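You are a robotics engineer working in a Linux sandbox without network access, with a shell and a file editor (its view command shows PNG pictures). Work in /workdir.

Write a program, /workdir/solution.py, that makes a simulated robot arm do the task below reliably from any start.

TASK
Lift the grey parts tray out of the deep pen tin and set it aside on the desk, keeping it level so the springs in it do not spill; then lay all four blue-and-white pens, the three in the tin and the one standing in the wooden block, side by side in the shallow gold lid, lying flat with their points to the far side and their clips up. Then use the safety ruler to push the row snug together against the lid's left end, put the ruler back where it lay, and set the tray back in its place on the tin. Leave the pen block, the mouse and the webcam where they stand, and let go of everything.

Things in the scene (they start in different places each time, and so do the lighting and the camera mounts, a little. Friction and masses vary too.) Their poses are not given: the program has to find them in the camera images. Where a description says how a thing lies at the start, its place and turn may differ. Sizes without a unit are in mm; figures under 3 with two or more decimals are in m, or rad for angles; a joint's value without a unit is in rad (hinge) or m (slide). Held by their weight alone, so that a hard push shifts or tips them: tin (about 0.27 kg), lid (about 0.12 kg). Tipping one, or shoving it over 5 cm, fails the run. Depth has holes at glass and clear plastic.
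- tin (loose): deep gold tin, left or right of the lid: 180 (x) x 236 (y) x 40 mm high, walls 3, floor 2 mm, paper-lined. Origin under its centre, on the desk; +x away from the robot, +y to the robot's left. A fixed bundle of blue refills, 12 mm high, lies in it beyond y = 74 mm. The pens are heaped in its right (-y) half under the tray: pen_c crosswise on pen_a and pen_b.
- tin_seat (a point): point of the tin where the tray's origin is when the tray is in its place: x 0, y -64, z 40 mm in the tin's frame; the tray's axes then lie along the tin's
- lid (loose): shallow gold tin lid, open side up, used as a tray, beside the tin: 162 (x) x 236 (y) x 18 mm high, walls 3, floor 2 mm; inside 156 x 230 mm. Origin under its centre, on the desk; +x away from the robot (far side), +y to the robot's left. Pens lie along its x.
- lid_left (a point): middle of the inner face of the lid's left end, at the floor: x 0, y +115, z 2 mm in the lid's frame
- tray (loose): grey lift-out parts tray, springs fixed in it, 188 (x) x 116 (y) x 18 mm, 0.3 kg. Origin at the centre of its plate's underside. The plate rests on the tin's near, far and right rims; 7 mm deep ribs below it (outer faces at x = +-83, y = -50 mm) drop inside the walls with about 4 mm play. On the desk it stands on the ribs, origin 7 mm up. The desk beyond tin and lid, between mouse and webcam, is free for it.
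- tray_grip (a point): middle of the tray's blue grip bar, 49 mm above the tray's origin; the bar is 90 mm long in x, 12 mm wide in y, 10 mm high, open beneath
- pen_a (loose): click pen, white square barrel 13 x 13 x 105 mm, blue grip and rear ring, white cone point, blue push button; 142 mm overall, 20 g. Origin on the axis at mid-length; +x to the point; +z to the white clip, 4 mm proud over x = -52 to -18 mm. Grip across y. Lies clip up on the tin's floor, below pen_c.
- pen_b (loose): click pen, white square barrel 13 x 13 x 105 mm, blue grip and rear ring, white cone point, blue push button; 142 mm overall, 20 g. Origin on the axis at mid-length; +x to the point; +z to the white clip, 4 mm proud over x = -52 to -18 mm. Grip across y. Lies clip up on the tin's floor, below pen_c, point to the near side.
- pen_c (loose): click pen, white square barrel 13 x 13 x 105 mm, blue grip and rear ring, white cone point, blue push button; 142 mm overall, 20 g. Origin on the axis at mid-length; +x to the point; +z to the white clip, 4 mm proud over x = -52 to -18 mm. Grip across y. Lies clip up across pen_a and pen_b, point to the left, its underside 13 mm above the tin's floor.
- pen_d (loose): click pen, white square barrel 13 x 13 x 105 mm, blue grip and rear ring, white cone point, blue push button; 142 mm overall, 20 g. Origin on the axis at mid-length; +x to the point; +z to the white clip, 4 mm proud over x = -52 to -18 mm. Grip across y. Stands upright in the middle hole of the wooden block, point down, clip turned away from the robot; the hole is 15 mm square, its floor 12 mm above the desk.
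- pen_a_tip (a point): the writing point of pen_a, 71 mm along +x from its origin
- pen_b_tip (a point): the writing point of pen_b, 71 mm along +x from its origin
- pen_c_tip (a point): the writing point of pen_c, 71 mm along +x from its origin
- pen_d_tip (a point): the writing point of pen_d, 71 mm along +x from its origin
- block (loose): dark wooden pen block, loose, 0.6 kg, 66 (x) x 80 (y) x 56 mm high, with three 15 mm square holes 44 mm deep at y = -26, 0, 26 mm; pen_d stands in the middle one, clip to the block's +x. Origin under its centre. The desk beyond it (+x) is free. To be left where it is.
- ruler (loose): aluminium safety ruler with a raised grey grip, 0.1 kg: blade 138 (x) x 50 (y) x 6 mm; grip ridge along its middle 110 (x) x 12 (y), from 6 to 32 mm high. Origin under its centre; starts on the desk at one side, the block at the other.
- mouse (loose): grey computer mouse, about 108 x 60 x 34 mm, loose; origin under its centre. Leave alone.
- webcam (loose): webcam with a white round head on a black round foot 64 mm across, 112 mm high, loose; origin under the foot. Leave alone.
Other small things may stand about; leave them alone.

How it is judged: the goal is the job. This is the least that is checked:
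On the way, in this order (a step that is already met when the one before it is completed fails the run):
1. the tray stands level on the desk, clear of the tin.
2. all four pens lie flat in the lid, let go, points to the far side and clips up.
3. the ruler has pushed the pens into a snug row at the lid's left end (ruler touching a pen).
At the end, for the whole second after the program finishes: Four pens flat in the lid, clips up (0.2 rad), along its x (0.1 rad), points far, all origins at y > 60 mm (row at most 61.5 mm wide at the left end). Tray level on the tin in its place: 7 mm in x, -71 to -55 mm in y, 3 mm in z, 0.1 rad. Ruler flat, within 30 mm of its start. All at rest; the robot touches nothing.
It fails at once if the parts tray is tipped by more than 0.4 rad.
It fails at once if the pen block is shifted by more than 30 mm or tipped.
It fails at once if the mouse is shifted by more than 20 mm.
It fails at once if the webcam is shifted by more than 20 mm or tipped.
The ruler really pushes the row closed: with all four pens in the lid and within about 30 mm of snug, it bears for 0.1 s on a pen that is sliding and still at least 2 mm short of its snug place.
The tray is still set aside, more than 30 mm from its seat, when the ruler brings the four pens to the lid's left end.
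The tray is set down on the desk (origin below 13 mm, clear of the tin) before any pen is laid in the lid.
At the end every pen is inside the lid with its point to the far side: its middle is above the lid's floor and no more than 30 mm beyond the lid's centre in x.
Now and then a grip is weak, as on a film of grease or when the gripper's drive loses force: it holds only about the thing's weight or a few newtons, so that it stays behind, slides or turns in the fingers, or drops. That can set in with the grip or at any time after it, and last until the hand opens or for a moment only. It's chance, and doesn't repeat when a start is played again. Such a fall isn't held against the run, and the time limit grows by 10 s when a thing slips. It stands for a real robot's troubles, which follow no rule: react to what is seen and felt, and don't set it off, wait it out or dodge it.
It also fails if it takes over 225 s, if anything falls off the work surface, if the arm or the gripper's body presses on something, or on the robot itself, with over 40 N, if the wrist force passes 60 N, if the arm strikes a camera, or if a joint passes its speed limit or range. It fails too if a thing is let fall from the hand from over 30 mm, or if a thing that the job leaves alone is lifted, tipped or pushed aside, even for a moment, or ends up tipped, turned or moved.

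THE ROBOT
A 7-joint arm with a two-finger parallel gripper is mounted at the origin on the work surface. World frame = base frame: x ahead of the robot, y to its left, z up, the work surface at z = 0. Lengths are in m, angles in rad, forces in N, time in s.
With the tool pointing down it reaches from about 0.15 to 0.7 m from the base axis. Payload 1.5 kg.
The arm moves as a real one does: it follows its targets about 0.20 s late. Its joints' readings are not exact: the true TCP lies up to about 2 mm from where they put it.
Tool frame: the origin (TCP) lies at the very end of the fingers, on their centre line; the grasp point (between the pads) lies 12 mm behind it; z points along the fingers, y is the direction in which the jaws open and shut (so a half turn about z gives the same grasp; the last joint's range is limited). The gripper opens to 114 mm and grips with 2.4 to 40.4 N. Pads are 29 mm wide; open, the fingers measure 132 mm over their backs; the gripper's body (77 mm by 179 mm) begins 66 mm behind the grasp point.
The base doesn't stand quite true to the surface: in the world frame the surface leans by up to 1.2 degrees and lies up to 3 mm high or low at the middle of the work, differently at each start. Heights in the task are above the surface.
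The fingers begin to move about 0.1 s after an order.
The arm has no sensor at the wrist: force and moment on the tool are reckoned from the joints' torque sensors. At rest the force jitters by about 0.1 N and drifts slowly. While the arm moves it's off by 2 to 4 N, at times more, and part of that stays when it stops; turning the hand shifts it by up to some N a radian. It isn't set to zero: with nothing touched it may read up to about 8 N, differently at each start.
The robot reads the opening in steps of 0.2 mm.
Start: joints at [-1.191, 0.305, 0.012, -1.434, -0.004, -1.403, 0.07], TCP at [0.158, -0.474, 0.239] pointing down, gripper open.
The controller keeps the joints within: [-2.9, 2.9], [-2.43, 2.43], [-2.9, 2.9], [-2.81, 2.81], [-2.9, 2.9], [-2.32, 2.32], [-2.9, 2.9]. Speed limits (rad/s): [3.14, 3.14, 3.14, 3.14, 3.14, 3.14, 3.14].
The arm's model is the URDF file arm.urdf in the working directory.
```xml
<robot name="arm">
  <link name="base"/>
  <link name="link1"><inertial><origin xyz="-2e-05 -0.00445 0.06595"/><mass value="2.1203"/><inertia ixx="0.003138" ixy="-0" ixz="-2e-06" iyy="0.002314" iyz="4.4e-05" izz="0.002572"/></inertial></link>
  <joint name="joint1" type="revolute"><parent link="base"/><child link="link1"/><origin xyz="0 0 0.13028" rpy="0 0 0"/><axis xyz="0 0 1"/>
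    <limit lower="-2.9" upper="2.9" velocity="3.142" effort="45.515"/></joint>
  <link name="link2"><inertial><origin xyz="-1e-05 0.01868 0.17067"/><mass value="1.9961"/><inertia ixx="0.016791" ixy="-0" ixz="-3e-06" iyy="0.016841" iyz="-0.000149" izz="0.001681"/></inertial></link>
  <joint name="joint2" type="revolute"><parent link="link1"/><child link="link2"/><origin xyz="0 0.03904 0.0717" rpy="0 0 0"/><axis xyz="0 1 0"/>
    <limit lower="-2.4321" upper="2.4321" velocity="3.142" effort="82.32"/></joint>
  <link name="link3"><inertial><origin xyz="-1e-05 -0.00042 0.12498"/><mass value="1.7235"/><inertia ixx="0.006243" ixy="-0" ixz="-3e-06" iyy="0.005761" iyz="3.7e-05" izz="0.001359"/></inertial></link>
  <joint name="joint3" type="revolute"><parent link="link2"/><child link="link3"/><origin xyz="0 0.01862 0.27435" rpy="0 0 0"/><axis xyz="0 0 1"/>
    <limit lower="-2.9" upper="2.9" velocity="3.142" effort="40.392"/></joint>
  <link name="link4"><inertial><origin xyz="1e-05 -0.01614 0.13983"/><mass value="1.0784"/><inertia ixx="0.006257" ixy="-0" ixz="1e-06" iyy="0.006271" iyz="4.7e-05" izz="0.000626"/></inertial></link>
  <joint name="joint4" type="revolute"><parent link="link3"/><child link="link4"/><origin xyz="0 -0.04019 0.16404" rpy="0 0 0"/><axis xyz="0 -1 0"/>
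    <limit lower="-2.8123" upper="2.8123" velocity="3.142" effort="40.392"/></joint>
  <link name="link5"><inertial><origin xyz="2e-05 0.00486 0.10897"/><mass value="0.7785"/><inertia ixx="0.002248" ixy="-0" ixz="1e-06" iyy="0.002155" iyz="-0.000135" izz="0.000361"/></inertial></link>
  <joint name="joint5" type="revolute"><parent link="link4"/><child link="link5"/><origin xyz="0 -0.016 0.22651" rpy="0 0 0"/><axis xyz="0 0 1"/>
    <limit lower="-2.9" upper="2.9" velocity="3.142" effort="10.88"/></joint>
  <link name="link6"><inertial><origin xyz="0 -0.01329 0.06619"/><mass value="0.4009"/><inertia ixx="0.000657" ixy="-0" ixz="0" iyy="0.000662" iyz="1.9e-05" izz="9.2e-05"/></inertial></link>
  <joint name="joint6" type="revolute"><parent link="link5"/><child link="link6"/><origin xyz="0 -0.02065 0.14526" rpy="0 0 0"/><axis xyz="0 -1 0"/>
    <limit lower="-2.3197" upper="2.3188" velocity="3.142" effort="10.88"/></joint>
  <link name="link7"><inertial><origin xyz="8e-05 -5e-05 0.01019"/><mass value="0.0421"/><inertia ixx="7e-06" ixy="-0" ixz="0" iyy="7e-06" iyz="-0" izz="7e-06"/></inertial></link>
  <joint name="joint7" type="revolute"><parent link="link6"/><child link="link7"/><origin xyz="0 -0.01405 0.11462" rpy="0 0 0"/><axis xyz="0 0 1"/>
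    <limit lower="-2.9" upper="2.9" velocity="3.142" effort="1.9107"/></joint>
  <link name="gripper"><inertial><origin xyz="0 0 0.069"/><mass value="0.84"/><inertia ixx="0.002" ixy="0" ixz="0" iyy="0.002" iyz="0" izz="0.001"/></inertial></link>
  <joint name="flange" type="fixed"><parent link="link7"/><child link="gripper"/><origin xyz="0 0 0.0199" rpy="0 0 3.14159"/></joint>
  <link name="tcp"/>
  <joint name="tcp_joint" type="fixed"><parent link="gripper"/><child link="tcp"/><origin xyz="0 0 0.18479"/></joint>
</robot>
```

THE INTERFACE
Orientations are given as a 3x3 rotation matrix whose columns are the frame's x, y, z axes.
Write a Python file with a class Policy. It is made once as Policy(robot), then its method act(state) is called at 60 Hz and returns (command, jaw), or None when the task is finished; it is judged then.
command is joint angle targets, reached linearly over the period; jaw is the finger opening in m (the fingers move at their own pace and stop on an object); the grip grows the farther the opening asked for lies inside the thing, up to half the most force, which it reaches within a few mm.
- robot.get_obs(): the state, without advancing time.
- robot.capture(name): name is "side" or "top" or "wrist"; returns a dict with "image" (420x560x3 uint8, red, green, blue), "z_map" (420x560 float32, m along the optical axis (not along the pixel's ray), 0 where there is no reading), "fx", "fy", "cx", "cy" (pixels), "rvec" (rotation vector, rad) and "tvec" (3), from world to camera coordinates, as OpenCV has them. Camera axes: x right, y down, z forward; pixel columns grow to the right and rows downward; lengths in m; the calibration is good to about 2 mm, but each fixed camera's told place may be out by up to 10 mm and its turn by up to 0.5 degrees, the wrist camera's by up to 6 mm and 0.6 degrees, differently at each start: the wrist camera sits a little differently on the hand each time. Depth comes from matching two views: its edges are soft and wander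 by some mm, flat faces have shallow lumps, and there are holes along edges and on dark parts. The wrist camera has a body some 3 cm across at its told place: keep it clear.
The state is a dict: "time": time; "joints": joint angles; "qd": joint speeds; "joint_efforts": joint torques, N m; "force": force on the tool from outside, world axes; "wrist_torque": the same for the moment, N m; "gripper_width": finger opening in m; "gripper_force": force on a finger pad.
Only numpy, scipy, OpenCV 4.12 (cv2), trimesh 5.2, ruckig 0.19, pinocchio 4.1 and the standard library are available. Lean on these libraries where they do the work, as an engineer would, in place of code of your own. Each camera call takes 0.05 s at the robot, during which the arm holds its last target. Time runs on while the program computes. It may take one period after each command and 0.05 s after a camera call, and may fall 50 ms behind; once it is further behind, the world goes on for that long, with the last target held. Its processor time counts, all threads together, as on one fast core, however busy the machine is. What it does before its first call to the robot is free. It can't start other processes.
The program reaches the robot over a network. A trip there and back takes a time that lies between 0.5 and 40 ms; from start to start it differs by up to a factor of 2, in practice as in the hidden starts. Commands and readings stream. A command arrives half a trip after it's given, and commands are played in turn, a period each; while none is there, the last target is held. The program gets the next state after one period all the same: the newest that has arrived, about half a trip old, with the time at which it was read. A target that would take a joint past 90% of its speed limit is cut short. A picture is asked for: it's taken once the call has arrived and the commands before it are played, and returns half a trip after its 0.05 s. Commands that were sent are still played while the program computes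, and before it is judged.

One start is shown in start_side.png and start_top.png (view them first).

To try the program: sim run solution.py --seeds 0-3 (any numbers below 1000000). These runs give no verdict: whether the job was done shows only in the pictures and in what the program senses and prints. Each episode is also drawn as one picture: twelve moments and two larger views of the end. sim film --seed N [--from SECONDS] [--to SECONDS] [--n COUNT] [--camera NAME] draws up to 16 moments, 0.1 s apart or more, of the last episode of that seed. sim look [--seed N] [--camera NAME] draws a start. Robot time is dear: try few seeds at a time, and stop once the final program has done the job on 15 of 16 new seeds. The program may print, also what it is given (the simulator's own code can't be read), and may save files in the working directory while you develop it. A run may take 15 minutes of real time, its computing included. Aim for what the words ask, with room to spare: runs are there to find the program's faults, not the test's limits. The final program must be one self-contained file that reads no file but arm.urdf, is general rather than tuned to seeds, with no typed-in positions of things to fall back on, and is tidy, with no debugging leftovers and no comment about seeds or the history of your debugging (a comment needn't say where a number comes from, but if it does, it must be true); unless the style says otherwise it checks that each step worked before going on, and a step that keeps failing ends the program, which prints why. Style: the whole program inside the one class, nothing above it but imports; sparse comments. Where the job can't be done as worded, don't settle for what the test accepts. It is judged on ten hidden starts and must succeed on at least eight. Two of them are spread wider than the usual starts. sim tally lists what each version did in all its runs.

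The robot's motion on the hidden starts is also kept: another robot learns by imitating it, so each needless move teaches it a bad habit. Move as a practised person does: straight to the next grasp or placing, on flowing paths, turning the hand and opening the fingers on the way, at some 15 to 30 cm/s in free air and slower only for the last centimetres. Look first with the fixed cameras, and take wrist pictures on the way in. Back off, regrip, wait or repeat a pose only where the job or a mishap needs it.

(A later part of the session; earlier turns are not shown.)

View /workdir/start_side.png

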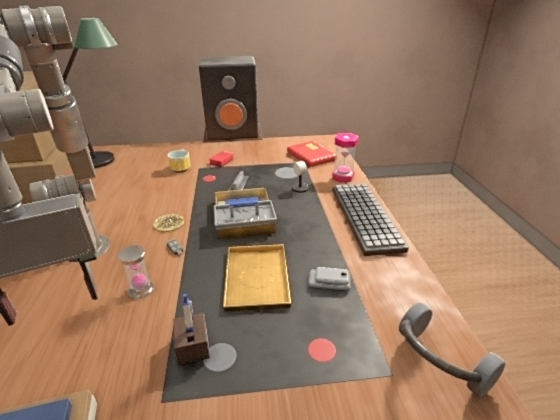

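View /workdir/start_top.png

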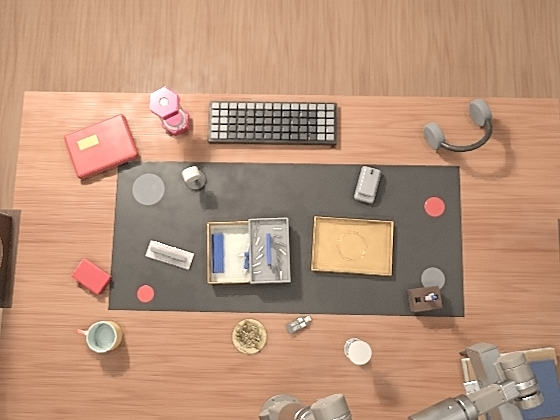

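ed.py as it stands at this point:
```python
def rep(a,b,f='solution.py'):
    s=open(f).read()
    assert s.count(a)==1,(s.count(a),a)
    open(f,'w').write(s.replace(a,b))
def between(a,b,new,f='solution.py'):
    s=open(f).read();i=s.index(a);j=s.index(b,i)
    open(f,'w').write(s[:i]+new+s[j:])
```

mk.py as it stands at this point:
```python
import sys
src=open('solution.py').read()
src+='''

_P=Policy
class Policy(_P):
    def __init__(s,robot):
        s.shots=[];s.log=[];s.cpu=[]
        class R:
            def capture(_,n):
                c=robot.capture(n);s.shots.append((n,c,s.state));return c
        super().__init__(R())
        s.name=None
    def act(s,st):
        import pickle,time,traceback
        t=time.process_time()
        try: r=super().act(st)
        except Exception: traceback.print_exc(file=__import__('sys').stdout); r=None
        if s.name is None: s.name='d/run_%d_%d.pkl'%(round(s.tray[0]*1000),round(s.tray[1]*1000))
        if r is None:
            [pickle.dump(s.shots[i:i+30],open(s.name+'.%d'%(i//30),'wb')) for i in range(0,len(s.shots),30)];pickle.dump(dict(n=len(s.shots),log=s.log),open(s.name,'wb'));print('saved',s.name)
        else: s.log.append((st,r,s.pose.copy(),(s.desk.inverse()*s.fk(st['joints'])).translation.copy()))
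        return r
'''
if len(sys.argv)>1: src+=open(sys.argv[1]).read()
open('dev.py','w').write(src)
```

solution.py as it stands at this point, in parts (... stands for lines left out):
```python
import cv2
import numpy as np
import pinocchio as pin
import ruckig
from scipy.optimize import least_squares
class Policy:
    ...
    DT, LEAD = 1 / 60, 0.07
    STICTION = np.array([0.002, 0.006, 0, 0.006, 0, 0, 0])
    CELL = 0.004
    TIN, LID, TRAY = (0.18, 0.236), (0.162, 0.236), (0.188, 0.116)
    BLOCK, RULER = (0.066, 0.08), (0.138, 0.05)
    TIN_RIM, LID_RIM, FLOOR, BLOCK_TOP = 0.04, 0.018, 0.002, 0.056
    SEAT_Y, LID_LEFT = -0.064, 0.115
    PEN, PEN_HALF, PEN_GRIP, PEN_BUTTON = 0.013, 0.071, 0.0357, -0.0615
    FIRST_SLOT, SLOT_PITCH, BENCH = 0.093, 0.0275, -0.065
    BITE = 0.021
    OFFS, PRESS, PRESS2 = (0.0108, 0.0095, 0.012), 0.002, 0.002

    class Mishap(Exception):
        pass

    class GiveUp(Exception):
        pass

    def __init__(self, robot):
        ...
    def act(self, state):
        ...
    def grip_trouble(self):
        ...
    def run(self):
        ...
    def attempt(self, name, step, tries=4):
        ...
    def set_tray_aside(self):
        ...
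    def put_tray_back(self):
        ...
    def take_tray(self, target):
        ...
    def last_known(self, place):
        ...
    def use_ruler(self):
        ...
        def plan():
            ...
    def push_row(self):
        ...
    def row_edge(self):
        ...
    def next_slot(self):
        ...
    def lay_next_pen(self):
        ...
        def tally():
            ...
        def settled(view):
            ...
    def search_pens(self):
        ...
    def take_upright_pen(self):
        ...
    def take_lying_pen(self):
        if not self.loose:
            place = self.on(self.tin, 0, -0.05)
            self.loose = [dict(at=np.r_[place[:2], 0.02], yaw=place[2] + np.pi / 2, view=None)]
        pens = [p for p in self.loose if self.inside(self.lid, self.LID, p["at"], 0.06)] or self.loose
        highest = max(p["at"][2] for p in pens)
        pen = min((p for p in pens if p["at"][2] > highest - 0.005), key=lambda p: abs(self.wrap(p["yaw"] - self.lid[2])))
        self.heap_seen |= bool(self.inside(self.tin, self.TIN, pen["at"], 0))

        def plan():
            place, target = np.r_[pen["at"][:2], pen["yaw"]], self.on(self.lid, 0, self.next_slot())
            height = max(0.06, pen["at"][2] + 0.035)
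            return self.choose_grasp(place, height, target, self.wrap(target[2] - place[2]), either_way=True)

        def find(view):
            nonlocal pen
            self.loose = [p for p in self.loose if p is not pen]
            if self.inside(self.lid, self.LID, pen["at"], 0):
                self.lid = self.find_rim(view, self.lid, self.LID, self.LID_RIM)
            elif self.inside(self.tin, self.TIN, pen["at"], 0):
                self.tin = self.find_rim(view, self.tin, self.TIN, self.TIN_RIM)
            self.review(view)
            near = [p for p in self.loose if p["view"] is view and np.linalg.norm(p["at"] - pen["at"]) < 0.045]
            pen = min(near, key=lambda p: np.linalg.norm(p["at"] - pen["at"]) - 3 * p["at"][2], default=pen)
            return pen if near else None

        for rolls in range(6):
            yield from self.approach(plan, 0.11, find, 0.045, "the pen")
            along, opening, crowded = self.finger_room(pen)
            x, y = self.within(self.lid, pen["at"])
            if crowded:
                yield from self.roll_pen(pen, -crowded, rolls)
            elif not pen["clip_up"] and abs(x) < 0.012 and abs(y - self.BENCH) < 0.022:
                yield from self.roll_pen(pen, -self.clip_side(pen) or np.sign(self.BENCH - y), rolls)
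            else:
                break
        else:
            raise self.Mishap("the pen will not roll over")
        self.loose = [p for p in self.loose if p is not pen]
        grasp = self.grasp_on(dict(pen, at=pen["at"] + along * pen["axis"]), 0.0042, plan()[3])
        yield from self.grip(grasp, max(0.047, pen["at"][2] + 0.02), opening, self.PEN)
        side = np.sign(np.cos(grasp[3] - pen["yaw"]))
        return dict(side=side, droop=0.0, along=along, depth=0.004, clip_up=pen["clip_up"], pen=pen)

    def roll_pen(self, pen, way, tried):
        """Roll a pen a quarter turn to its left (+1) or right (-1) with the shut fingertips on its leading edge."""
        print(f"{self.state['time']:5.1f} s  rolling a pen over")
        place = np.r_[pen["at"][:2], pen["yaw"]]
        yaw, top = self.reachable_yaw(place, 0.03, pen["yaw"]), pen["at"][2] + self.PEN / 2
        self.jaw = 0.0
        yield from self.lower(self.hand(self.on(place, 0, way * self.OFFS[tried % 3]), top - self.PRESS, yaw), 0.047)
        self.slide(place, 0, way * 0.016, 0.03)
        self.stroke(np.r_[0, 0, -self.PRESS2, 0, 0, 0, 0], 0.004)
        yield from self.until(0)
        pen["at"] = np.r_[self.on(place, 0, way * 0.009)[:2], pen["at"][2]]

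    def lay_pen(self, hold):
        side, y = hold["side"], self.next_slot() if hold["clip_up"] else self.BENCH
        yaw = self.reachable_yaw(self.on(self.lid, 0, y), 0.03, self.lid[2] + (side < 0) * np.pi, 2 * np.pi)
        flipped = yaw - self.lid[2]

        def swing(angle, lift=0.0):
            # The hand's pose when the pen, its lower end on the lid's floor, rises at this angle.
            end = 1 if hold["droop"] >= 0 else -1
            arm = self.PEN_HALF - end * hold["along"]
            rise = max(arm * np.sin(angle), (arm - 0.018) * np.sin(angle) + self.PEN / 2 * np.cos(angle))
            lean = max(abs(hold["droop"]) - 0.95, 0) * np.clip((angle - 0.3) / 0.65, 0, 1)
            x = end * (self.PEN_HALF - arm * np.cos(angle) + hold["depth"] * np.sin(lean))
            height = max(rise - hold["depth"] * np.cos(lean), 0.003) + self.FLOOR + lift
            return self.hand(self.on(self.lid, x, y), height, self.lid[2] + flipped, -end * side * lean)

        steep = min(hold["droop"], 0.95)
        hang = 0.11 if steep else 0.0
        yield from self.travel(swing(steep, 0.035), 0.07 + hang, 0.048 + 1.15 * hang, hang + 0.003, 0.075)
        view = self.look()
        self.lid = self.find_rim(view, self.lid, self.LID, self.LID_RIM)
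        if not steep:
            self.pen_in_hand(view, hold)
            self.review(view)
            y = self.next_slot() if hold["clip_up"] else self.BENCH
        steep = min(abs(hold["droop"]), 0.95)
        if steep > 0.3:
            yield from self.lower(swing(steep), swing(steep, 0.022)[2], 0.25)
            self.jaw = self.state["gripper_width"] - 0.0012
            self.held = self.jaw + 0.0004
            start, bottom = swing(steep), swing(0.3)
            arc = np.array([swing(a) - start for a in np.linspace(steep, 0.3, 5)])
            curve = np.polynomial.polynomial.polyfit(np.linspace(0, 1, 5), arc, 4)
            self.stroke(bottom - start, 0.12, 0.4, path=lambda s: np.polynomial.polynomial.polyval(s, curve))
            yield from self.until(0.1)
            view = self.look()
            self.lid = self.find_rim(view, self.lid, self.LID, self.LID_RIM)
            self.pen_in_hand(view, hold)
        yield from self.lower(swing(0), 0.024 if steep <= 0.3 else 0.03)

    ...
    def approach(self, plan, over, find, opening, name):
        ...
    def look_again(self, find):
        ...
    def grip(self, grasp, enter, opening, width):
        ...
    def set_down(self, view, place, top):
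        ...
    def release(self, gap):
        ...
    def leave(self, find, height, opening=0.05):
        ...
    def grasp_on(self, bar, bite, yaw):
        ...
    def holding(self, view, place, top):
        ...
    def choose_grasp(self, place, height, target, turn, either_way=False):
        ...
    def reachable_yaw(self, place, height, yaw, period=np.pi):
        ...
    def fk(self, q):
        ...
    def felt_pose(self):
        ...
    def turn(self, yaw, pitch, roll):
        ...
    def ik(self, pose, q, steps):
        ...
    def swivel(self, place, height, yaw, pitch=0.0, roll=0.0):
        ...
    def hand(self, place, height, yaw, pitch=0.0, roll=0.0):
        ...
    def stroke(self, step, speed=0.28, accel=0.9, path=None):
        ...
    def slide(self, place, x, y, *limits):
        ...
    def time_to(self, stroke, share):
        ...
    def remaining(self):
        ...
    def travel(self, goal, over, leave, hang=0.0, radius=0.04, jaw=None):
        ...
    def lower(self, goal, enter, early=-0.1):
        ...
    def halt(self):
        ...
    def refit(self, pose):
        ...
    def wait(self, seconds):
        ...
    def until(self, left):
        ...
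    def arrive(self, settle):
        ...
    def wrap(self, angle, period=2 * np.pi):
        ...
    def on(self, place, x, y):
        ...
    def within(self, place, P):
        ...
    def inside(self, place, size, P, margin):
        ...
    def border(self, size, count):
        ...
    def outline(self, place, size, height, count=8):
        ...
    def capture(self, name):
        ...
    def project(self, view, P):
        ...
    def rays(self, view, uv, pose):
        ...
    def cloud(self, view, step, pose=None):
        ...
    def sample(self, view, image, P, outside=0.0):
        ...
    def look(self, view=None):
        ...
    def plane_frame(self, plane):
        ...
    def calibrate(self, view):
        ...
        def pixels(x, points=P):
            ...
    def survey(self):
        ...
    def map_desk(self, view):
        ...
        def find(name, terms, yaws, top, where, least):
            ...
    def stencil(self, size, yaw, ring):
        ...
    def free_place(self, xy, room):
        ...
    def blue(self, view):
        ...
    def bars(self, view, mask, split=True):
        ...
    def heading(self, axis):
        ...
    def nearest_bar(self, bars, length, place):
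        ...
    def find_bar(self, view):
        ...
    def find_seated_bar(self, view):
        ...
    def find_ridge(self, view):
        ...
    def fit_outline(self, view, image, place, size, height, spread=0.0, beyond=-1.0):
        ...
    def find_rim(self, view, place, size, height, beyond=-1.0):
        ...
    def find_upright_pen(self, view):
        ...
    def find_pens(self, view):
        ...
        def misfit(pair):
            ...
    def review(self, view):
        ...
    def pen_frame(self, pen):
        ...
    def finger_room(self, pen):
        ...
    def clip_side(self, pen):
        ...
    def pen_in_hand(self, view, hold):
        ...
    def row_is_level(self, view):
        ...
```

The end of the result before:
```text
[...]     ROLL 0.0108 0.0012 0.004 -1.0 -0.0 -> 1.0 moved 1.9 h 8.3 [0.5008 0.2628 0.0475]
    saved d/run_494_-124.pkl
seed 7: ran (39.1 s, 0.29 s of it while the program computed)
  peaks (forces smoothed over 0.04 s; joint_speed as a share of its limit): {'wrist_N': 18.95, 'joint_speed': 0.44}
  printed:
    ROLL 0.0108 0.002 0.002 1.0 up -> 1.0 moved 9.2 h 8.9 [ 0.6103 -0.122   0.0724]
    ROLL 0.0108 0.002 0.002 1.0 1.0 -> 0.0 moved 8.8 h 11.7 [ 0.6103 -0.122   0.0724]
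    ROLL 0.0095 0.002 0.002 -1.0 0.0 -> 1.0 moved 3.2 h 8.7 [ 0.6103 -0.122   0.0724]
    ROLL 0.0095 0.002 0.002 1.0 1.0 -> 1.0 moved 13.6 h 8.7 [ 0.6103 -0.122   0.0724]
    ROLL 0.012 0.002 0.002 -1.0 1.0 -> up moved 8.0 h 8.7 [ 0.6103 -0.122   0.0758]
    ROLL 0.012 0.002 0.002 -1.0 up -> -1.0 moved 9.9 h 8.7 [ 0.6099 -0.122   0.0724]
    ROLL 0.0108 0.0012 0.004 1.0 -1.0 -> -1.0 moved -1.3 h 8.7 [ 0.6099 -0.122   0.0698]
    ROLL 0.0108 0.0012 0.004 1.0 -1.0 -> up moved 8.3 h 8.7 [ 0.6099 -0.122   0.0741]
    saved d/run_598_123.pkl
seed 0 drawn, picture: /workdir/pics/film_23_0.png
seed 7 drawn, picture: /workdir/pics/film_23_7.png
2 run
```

```bash
cd /workdir; python3 - <<'E'
from ed import *
rep('    OFFS, PRESS, PRESS2 = (0.0108, 0.0095, 0.012), 0.002, 0.002\n','')
between('        for rolls in range(6):','        else:\n            raise self.Mishap("the pen will','''        start, way, offset = None, 0, 0.0112
        for _ in range(7):
            yield from self.approach(plan, 0.11, find, 0.045, "the pen")
            if way:
                # A pen that slid along was pressed too far in; one that shot back, too near its edge.
                moved = way * self.within(start, pen["at"])[1]
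                offset += 0.0012 * (int(moved > 0.0115) - int(moved < 0.001))
            along, opening, crowded = self.finger_room(pen)
            x, y = self.within(self.lid, pen["at"])
            if crowded:
                way = -crowded
            elif not pen["clip_up"] and abs(x) < 0.012 and abs(y - self.BENCH) < 0.022:
                way = -self.clip_side(pen) or np.sign(self.BENCH - y + 1e-6)
            else:
                break
            start = np.r_[pen["at"][:2], pen["yaw"]]
            yield from self.roll_pen(start, pen["at"][2], way, offset)
''')
between('    def roll_pen(','    def lay_pen(','''    def roll_pen(self, place, height, way, offset):
        """Roll a pen a quarter turn to its left (+1) or right (-1) with the shut fingertips on its leading edge."""
        print(f"{self.state['time']:5.1f} s  rolling a pen over")
        yaw = self.reachable_yaw(place, 0.03, place[2])
        self.jaw = 0.0
        yield from self.lower(self.hand(self.on(place, 0, way * offset), height + 0.0045, yaw), 0.047)
        self.slide(place, 0, way * 0.016, 0.03)
        self.stroke(np.r_[0, 0, -0.002, 0, 0, 0, 0], 0.004)
        yield from self.until(0)

''')
E
python3 mk.py; sim run dev.py --seeds 10-13 > out.txt; grep -v -E "DBG (pen|rim|hold|block)" out.txt
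```

```text
seed 10: ran (50.29 s, 0.32 s of it while the program computed)
  peaks (forces smoothed over 0.04 s; joint_speed as a share of its limit): {'wrist_N': 5.14, 'joint_speed': 0.61}
  printed:
      6.8 s  setting the tray aside: ok
    DBG inhand -0.045 -> -45.8 droop 0.337 y 0.0 len 35.1
     17.1 s  laying a pen: ok
    DBG inhand 0 -> 1.9 droop -0.008 y 0.1 len 33.3
     24.5 s  laying a pen: ok
    DBG inhand 0 -> -1.6 droop -0.059 y 0.1 len 22.0
     32.2 s  laying a pen: ok
    DBG inhand 0.01 -> 10.2 droop -0.003 y 0.1 len 34.1
     40.2 s  laying a pen: ok
    row of pens: 51.6 mm from the lid's end to the ruler
    DBG row [0.013  0.0142 0.1211 0.1305 0.1323]
    Stopped: the pens do not close into a row
    saved d/run_502_-166.pkl
seed 11: ran (43.14 s, 0.2 s of it while the program computed)
  peaks (forces smoothed over 0.04 s; joint_speed as a share of its limit): {'wrist_N': 4.3, 'joint_speed': 0.62}
  printed:
      6.3 s  setting the tray aside: ok
    DBG inhand -0.045 -> -45.9 droop 0.323 y -0.5 len 35.2
     17.3 s  laying a pen: ok
    DBG inhand 0 -> -2.0 droop -0.025 y 0.0 len 34.2
     24.9 s  laying a pen: ok
    DBG inhand 0 -> -1.0 droop -0.039 y -0.3 len 22.2
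     32.5 s  laying a pen: ok
    Stopped: a pen is nowhere to be seen
    saved d/run_443_-313.pkl
seed 12: ran (49.48 s, 0.43 s of it while the program computed)
  peaks (forces smoothed over 0.04 s; joint_speed as a share of its limit): {'wrist_N': 4.91, 'joint_speed': 0.63}
  printed:
      8.1 s  setting the tray aside: ok
    DBG inhand -0.045 -> -49.2 droop 0.342 y 0.6 len 35.6
     19.4 s  laying a pen: ok
    DBG inhand 0 -> 0.2 droop -0.013 y -0.3 len 34.5
     25.7 s  laying a pen: ok
    DBG inhand 0 -> -1.7 droop -0.008 y -1.7 len 36.0
     31.9 s  laying a pen: ok
    DBG inhand 0 -> -1.9 droop -0.058 y 1.3 len 21.4
     39.1 s  laying a pen: ok
    row of pens: 52.0 mm from the lid's end to the ruler
    DBG row [0.012  0.0133 0.1141 0.1273 0.1306]
    Stopped: the pens do not close into a row
    saved d/run_545_197.pkl
seed 13: ran (14.57 s, 0.28 s of it while the program computed)
  peaks (forces smoothed over 0.04 s; joint_speed as a share of its limit): {'wrist_N': 4.74, 'joint_speed': 0.55}
  printed:
      8.6 s  setting the tray aside: the tray does not stand level on the desk
     10.2 s  setting the tray aside: the tray is not in sight
     11.6 s  setting the tray aside: the tray is not in sight
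     13.0 s  setting the tray aside: the tray is not in sight
    Stopped: setting the tray aside failed 4 times
    saved d/run_515_27.pkl
seed 10 drawn, picture: /workdir/pics/film_27_10.png
seed 11 drawn, picture: /workdir/pics/film_27_11.png
seed 12 drawn, picture: /workdir/pics/film_27_12.png
seed 13 drawn, picture: /workdir/pics/film_27_13.png
4 run
```

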